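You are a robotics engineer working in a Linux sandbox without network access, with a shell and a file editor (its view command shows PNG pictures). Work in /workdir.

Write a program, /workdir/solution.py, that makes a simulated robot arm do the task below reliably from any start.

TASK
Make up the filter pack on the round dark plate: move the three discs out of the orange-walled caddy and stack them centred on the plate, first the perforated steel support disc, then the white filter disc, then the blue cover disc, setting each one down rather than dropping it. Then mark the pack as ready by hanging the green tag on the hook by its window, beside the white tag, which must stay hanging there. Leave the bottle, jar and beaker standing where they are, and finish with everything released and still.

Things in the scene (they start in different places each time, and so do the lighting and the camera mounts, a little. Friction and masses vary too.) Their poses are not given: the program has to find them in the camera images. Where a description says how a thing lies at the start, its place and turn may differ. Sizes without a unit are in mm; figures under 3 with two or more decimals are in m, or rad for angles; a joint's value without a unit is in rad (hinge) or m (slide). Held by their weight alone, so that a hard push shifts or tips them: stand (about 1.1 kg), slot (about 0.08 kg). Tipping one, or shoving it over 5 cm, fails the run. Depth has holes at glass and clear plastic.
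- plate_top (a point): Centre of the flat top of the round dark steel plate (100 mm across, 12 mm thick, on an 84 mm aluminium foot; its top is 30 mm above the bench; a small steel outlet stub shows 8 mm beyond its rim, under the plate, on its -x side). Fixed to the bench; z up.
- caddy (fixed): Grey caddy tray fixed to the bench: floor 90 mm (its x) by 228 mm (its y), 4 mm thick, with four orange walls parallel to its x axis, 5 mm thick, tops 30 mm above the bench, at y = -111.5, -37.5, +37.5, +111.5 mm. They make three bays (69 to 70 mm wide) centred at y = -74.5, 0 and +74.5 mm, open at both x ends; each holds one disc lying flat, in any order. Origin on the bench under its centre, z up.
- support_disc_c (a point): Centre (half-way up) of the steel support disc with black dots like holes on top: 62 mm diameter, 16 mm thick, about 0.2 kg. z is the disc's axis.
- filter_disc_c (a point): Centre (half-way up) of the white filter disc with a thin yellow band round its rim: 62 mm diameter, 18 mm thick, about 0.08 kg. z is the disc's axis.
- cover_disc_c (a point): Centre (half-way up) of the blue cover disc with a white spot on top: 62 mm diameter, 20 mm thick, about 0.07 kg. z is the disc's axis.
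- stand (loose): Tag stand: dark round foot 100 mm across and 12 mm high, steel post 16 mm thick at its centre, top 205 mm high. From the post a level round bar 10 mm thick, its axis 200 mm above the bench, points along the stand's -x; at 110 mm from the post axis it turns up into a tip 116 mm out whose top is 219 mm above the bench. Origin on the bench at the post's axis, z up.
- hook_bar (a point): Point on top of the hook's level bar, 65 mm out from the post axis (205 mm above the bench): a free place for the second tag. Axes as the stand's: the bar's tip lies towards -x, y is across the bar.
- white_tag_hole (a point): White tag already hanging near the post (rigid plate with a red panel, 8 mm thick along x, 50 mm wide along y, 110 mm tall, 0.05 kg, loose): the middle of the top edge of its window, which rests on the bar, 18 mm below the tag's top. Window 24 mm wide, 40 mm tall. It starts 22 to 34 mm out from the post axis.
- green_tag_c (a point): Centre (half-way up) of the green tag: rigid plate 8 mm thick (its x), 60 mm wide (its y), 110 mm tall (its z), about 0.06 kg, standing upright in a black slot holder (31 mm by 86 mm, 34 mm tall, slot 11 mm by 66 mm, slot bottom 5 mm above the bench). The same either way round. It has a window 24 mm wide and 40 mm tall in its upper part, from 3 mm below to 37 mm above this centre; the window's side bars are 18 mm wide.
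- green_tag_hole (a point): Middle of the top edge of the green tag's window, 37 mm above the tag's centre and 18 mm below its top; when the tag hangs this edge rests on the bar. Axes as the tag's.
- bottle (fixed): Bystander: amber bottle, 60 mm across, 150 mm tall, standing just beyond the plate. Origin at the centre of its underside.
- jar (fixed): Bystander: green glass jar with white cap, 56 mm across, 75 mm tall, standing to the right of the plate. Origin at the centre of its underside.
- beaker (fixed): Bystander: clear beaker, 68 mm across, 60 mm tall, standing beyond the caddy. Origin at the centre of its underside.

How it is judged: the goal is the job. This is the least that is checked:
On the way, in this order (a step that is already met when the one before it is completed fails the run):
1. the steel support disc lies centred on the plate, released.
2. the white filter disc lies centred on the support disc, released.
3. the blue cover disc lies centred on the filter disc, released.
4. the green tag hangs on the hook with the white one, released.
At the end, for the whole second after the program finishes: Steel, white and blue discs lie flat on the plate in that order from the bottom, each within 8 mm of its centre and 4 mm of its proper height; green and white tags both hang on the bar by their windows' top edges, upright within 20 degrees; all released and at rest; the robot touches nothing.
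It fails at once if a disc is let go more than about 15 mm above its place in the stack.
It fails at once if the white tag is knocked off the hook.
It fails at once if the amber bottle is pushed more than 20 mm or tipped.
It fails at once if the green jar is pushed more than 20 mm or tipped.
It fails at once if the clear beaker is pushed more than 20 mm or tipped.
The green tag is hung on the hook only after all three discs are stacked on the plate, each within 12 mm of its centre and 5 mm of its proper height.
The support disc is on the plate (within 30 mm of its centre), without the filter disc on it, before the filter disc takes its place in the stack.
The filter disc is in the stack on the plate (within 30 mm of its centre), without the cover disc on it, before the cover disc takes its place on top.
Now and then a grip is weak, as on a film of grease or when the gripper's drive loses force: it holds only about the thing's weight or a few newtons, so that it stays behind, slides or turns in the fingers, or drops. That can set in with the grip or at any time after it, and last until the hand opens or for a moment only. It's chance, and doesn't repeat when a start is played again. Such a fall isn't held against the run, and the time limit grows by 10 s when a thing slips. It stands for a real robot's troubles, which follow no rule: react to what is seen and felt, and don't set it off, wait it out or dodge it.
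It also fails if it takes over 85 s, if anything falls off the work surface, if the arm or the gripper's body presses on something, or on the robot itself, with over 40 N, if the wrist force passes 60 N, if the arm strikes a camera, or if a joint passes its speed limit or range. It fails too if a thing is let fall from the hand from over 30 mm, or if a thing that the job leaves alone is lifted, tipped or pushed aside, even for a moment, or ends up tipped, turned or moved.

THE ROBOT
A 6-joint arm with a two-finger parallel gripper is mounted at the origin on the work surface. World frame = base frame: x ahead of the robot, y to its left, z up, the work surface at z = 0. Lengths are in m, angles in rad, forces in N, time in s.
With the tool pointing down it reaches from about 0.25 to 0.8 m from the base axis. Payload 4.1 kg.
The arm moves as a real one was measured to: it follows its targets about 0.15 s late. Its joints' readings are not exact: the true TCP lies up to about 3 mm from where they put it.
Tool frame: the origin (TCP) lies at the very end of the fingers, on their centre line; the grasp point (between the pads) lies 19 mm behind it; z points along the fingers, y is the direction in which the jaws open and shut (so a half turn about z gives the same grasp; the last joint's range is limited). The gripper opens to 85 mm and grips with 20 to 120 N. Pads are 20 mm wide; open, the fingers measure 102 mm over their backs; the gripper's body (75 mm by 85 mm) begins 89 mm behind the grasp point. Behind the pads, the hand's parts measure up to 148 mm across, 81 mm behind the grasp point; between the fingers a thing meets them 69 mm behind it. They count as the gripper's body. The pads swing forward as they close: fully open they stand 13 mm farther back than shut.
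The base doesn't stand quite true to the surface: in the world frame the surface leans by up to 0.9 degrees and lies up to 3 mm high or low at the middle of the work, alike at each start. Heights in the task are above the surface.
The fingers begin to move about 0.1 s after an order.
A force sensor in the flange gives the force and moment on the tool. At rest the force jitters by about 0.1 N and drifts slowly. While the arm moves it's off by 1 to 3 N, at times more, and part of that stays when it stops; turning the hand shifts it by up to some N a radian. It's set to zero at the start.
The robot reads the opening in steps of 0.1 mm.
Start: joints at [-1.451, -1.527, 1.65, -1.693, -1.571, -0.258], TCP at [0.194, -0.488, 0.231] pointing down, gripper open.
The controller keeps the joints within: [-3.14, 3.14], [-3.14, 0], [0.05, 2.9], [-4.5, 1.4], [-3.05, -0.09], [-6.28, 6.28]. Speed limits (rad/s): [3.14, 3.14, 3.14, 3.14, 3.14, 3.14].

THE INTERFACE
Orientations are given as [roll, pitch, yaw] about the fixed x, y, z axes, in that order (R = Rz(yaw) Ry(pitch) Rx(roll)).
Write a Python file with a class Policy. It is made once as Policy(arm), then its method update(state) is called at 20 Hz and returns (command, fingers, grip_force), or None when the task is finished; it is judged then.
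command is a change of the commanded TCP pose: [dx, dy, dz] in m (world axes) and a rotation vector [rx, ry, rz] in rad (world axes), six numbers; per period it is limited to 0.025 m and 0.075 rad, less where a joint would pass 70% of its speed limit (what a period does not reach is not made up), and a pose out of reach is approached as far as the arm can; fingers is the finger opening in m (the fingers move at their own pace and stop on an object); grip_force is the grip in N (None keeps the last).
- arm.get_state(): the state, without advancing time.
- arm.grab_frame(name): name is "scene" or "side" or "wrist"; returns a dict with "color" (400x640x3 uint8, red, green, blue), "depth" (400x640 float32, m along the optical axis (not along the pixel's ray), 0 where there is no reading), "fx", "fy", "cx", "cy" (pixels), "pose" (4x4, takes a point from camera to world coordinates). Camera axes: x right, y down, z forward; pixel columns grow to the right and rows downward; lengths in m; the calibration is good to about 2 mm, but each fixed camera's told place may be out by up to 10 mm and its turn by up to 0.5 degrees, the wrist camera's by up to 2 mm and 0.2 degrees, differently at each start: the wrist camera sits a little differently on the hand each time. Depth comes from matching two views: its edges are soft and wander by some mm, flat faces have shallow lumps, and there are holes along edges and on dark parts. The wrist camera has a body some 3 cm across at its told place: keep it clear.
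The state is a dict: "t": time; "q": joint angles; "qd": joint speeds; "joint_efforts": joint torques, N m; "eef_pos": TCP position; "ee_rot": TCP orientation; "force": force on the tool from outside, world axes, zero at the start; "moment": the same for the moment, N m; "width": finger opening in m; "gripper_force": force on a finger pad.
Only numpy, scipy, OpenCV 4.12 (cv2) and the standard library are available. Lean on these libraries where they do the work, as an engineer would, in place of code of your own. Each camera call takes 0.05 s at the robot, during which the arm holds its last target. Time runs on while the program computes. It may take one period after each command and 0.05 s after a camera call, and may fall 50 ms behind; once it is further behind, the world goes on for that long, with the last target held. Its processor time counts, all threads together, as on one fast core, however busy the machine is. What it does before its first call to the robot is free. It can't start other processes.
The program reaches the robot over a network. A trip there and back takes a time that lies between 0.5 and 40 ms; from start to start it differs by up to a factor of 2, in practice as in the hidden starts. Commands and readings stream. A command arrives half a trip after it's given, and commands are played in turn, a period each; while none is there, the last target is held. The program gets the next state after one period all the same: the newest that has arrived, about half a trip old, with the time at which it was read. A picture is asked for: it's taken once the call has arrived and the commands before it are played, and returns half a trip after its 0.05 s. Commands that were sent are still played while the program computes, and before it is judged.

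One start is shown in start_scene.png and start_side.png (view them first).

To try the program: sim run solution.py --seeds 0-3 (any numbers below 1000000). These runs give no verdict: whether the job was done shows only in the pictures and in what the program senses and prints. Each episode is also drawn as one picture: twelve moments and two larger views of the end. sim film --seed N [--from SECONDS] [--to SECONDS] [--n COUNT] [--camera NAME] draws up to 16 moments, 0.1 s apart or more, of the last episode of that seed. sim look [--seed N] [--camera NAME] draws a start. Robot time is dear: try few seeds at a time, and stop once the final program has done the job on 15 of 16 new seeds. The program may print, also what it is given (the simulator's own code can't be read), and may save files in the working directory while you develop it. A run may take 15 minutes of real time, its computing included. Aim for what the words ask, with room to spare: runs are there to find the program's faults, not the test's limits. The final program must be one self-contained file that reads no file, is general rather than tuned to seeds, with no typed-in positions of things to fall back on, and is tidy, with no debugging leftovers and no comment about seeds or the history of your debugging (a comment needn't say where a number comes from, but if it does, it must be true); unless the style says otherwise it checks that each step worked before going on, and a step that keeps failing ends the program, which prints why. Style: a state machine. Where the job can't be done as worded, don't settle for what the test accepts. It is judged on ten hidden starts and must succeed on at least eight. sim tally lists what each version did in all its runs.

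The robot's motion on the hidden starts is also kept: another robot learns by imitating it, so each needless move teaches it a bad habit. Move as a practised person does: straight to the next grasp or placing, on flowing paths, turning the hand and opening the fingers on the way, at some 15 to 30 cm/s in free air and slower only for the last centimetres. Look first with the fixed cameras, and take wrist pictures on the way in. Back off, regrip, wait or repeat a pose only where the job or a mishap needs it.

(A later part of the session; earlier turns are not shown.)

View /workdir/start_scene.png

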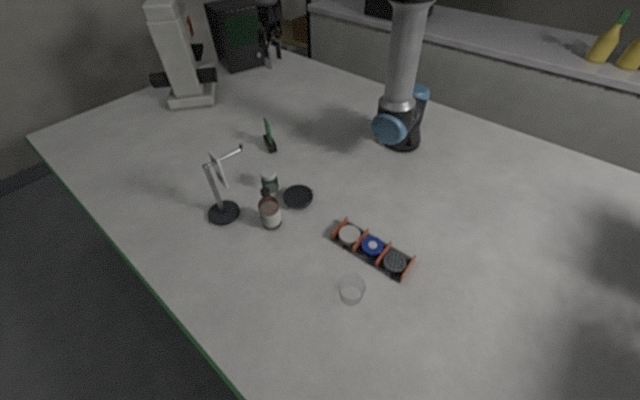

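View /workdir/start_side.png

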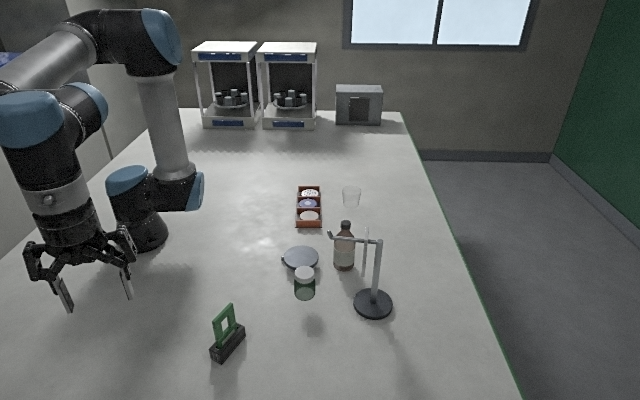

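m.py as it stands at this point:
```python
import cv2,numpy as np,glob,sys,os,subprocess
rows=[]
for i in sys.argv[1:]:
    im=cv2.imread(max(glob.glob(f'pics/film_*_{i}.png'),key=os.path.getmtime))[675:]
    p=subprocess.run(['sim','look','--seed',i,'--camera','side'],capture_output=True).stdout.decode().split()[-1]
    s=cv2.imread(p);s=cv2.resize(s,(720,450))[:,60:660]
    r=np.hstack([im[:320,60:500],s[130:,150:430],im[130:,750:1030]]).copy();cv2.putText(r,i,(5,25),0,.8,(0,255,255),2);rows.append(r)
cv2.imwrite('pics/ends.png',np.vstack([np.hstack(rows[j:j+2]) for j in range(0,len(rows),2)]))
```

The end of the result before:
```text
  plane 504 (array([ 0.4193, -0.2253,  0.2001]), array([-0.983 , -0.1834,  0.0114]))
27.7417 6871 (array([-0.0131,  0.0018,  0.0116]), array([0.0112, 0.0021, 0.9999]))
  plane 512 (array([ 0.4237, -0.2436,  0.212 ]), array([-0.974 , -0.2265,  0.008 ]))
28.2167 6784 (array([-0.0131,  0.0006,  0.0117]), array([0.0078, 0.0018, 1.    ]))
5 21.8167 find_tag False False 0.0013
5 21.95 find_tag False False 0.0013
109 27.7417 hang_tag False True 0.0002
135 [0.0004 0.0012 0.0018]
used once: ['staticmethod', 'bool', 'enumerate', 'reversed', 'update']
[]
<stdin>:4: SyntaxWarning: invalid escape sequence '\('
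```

```bash
cd /workdir; (sim run solution.py --seeds 200-203; sim run solution.py --seeds 204-207) | grep -v 'drawn\|printed'; python3 m.py $(seq 200 207)
```

View /workdir/pics/ends.png

```text
seed 200: ran (30.06 s)
  peaks (forces smoothed over 0.04 s; joint_speed as a share of its limit): {'wrist_N': 7.31, 'joint_speed': 0.46}
    21.8 s, green tag: it slipped out of the fingers
    The pack is stacked and the green tag hangs on the hook.
seed 201: ran (29.67 s)
  peaks (forces smoothed over 0.04 s; joint_speed as a share of its limit): {'wrist_N': 7.94, 'joint_speed': 0.51}
    The pack is stacked and the green tag hangs on the hook.
seed 202: ran (29.66 s)
  peaks (forces smoothed over 0.04 s; joint_speed as a share of its limit): {'wrist_N': 11.87, 'joint_speed': 0.46}
    The pack is stacked and the green tag hangs on the hook.
seed 203: ran (30.75 s)
  peaks (forces smoothed over 0.04 s; joint_speed as a share of its limit): {'wrist_N': 10.73, 'joint_speed': 0.44}
    The pack is stacked and the green tag hangs on the hook.
4 run
seed 204: ran (29.27 s)
  peaks (forces smoothed over 0.04 s; joint_speed as a share of its limit): {'wrist_N': 11.79, 'joint_speed': 0.48}
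    21.0 s, green tag: it slipped out of the fingers
    The pack is stacked and the green tag hangs on the hook.
seed 205: ran (31.99 s)
  peaks (forces smoothed over 0.04 s; joint_speed as a share of its limit): {'wrist_N': 7.97, 'joint_speed': 0.41}
    The pack is stacked and the green tag hangs on the hook.
seed 206: ran (26.44 s)
  peaks (forces smoothed over 0.04 s; joint_speed as a share of its limit): {'wrist_N': 9.15, 'joint_speed': 0.38}
    The pack is stacked and the green tag hangs on the hook.
seed 207: ran (31.69 s)
  peaks (forces smoothed over 0.04 s; joint_speed as a share of its limit): {'wrist_N': 10.86, 'joint_speed': 0.49}
    5.2 s, support disc: it slipped out of the fingers
    17.6 s, cover disc: it slipped out of the fingers
    The pack is stacked and the green tag hangs on the hook.
4 run
```

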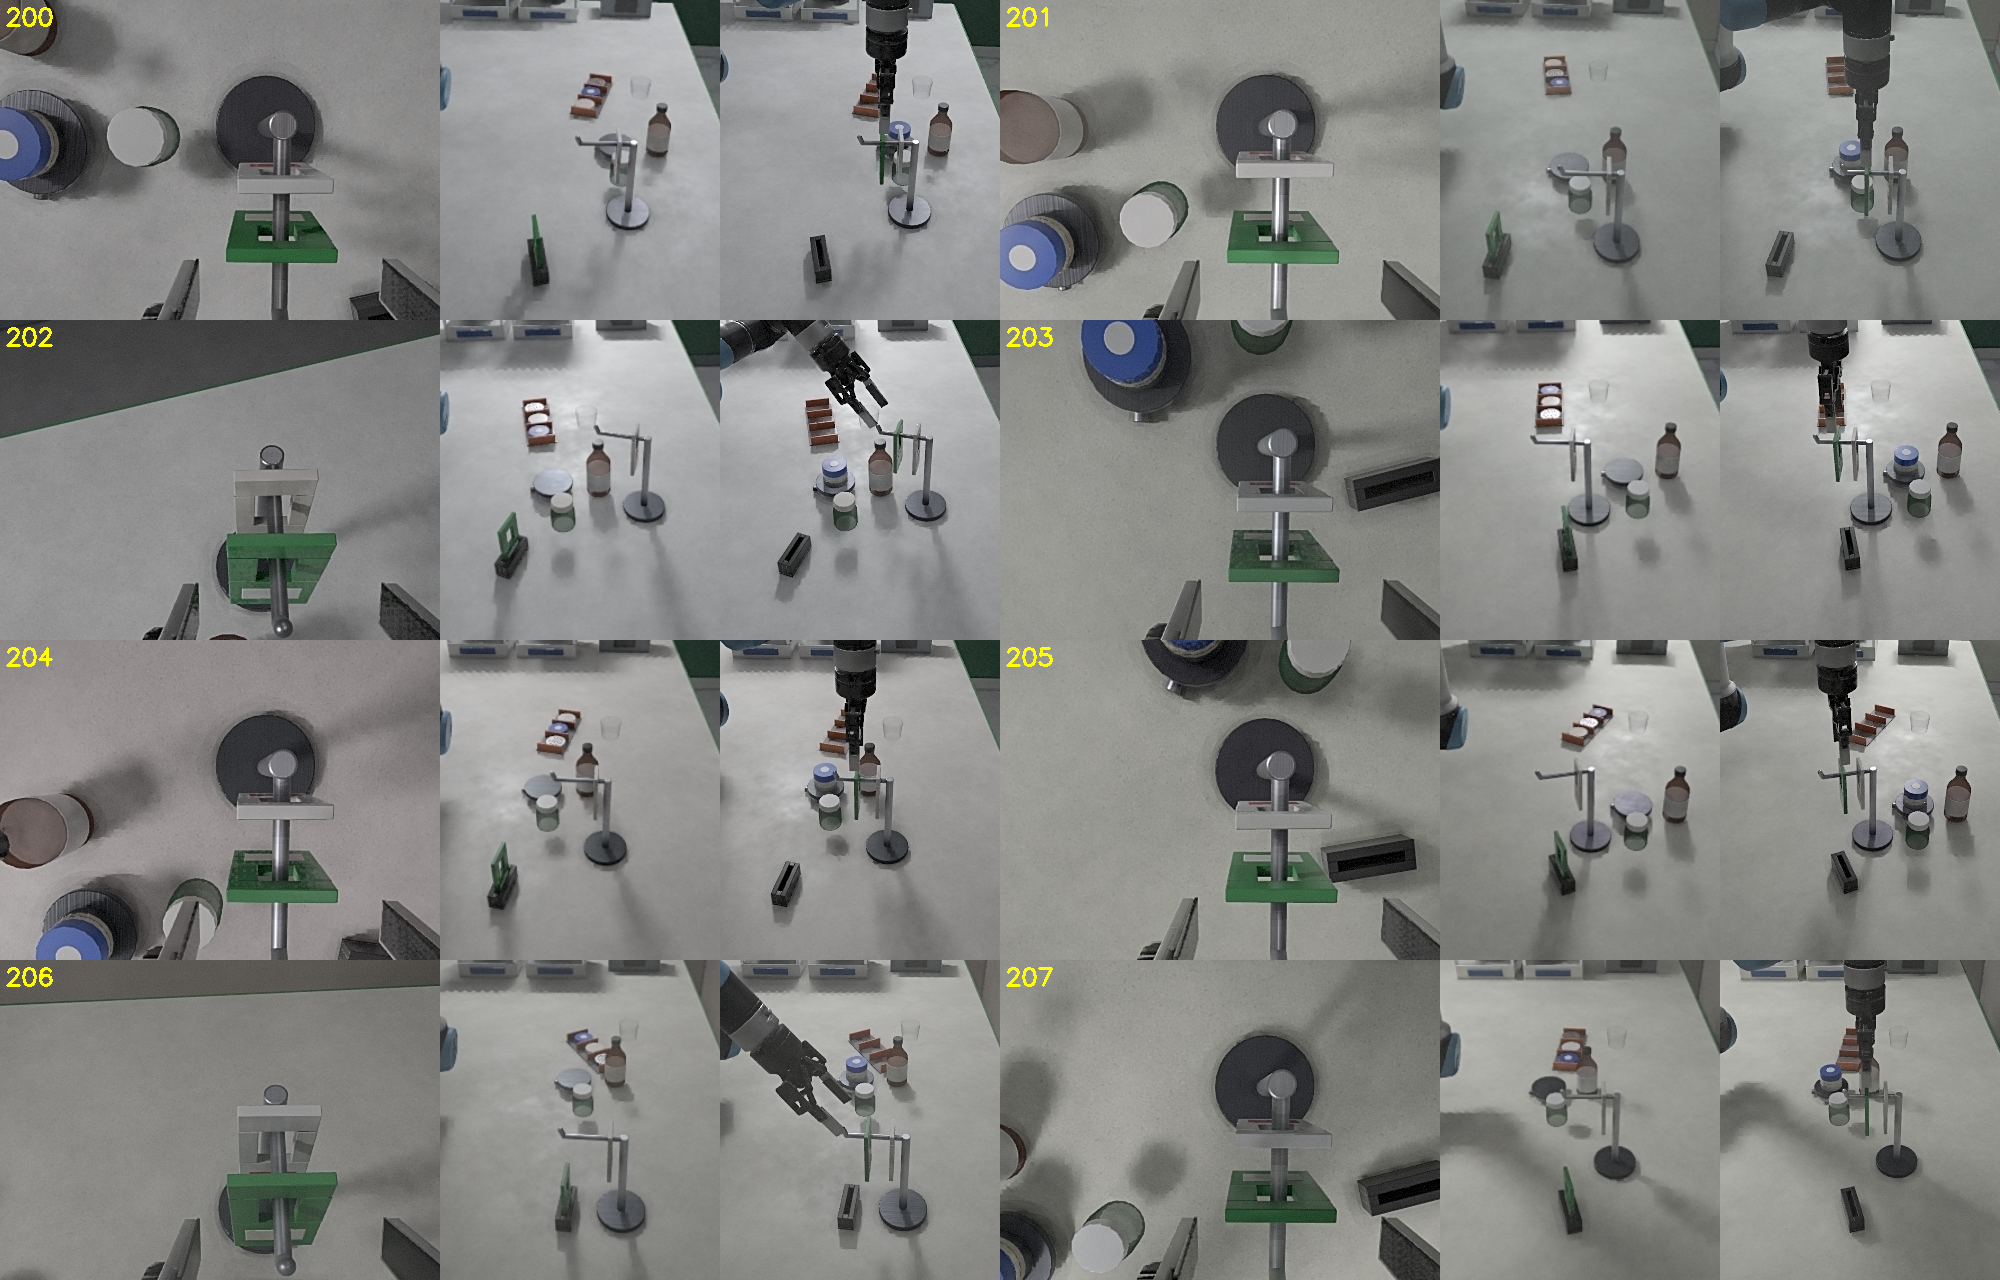

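```bash
cd /workdir; (sim run solution.py --seeds 208-211; sim run solution.py --seeds 212-215) | grep -v 'drawn\|printed'; python3 m.py $(seq 208 215); sim tally | tail -8
```

View /workdir/pics/ends.png

```text
seed 208: ran (27.69 s)
  peaks (forces smoothed over 0.04 s; joint_speed as a share of its limit): {'wrist_N': 9.43, 'joint_speed': 0.39}
    The pack is stacked and the green tag hangs on the hook.
seed 209: ran (25.98 s)
  peaks (forces smoothed over 0.04 s; joint_speed as a share of its limit): {'wrist_N': 10.1, 'joint_speed': 0.44}
    The pack is stacked and the green tag hangs on the hook.
seed 210: ran (28.72 s)
  peaks (forces smoothed over 0.04 s; joint_speed as a share of its limit): {'wrist_N': 11.4, 'joint_speed': 0.47}
    The pack is stacked and the green tag hangs on the hook.
seed 211: ran (31.32 s)
  peaks (forces smoothed over 0.04 s; joint_speed as a share of its limit): {'wrist_N': 7.84, 'joint_speed': 0.49}
    22.9 s, green tag: it slipped out of the fingers
    The pack is stacked and the green tag hangs on the hook.
4 run
seed 212: ran (26.82 s)
  peaks (forces smoothed over 0.04 s; joint_speed as a share of its limit): {'wrist_N': 13.53, 'joint_speed': 0.46}
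    The pack is stacked and the green tag hangs on the hook.
seed 213: ran (30.72 s)
  peaks (forces smoothed over 0.04 s; joint_speed as a share of its limit): {'wrist_N': 12.72, 'joint_speed': 0.44}
    22.7 s, green tag: it slipped out of the fingers
    The pack is stacked and the green tag hangs on the hook.
seed 214: ran (27.27 s)
  peaks (forces smoothed over 0.04 s; joint_speed as a share of its limit): {'wrist_N': 12.2, 'joint_speed': 0.42}
    The pack is stacked and the green tag hangs on the hook.
seed 215: ran (29.52 s)
  peaks (forces smoothed over 0.04 s; joint_speed as a share of its limit): {'wrist_N': 11.55, 'joint_speed': 0.4}
    The pack is stacked and the green tag hangs on the hook.
4 run
version 13, dev.py: 2 runs, on seeds 4,8; peak wrist force 25 N, highest fall 0 mm, largest shift of a thing to be left alone 0 mm
version 14, dev.py: 1 runs, on seeds 12; peak wrist force 20 N, highest fall 70 mm, largest shift of a thing to be left alone 1 mm
version 15, dev.py: 2 runs, on seeds 9,12; peak wrist force 13 N, highest fall 0 mm, largest shift of a thing to be left alone 0 mm
version 16, dev.py: 1 runs, on seeds 9; peak wrist force 12 N, highest fall 0 mm, largest shift of a thing to be left alone 0 mm
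version 17, solution.py: 16 runs, on seeds 100-115; peak wrist force 59 N, highest fall 3 mm, largest shift of a thing to be left alone 0 mm
version 18, dev.py: 1 runs, on seeds 109; peak wrist force 8 N, highest fall 0 mm, largest shift of a thing to be left alone 0 mm
version 19, dev.py: 1 runs, on seeds 6; peak wrist force 10 N, highest fall 20 mm, largest shift of a thing to be left alone 1 mm
version 20, solution.py as it stands: 16 runs, on seeds 200-215; peak wrist force 14 N, highest fall 1 mm, largest shift of a thing to be left alone 2 mm
```

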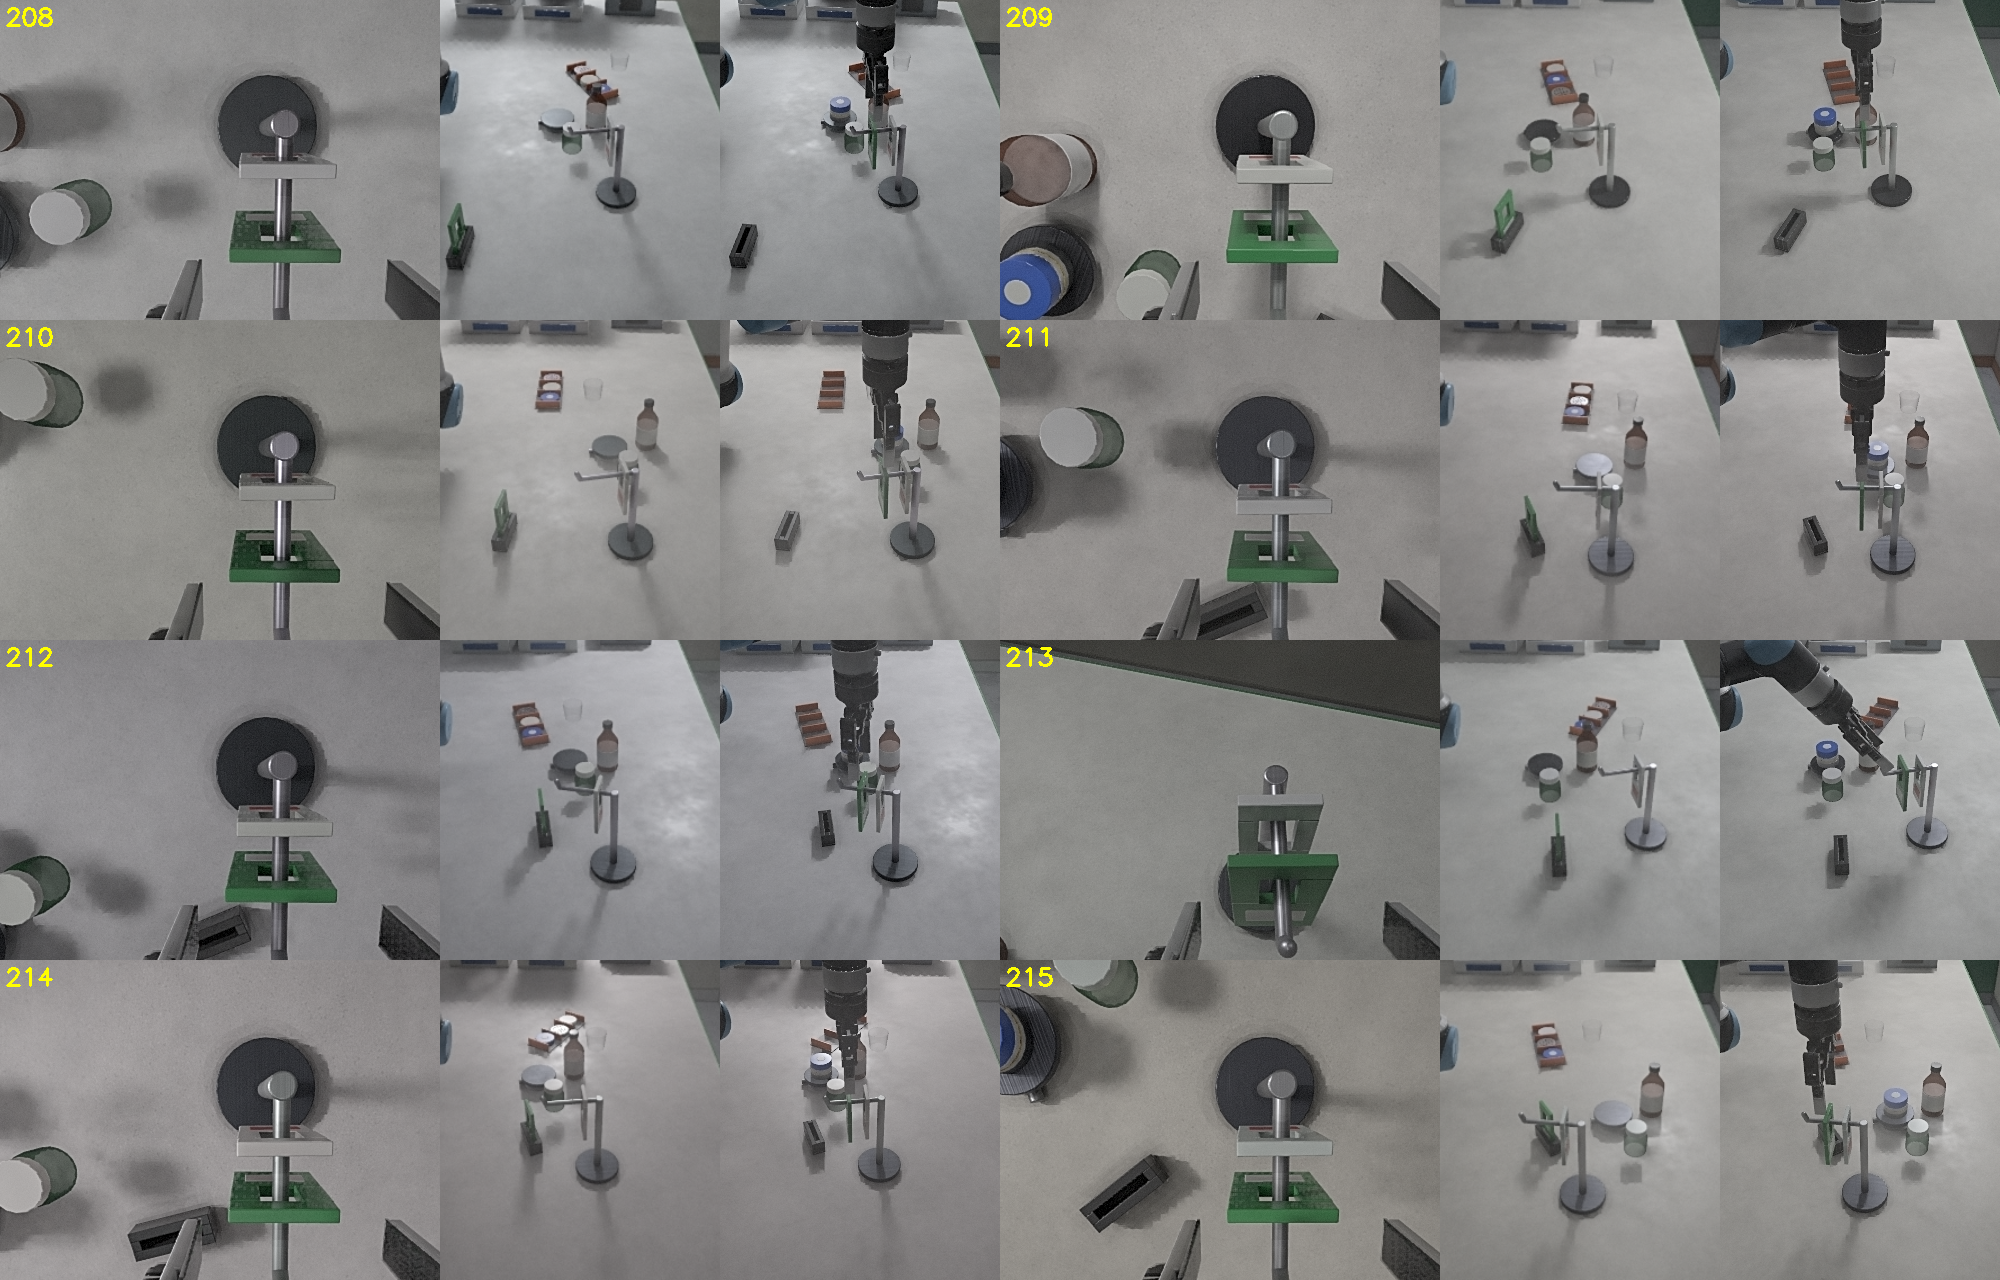

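```bash
cd /workdir; for i in 210 212; do cp $(sim film --seed $i --from 21 --to 22 --n 2 --camera side | awk '{print $NF}') pics/y$i.png; done; python3 -c "
import cv2,numpy as np
im=np.vstack([cv2.imread(f'pics/y{i}.png') for i in(210,212)]);cv2.imwrite('pics/x.png',cv2.resize(im,None,fx=1.5,fy=1.5))"
mkdir -p dev; for f in *.py *.sh; do [ $f = solution.py ] || mv $f dev/; done; rm -rf d __pycache__; ls; sim tally | tail -1
```

View /workdir/pics/x.png

```text
dev
pics
solution.py
start_scene.png
start_side.png
version 20, solution.py as it stands: 16 runs, on seeds 200-215; peak wrist force 14 N, highest fall 1 mm, largest shift of a thing to be left alone 2 mm
```

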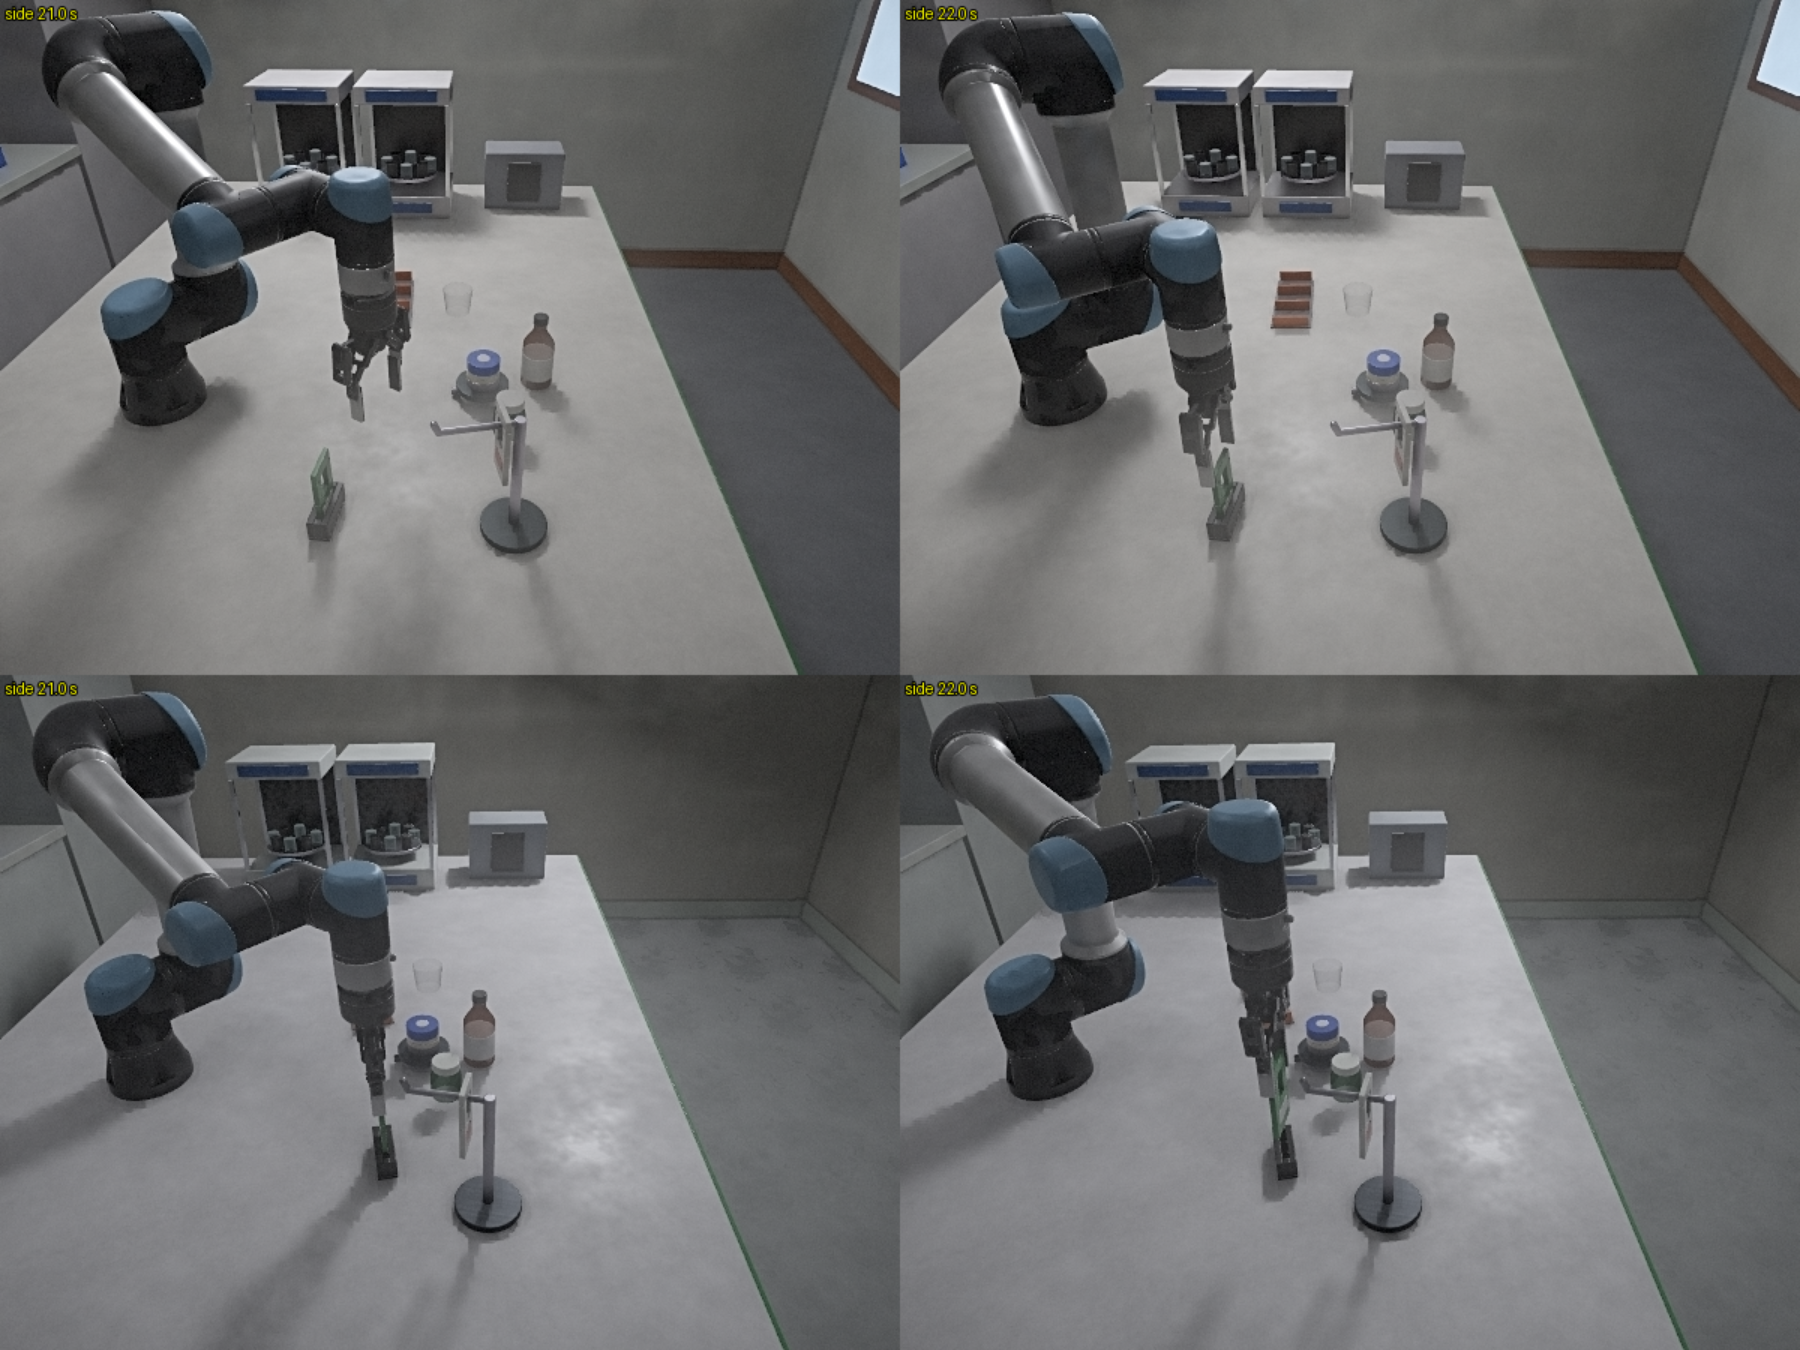

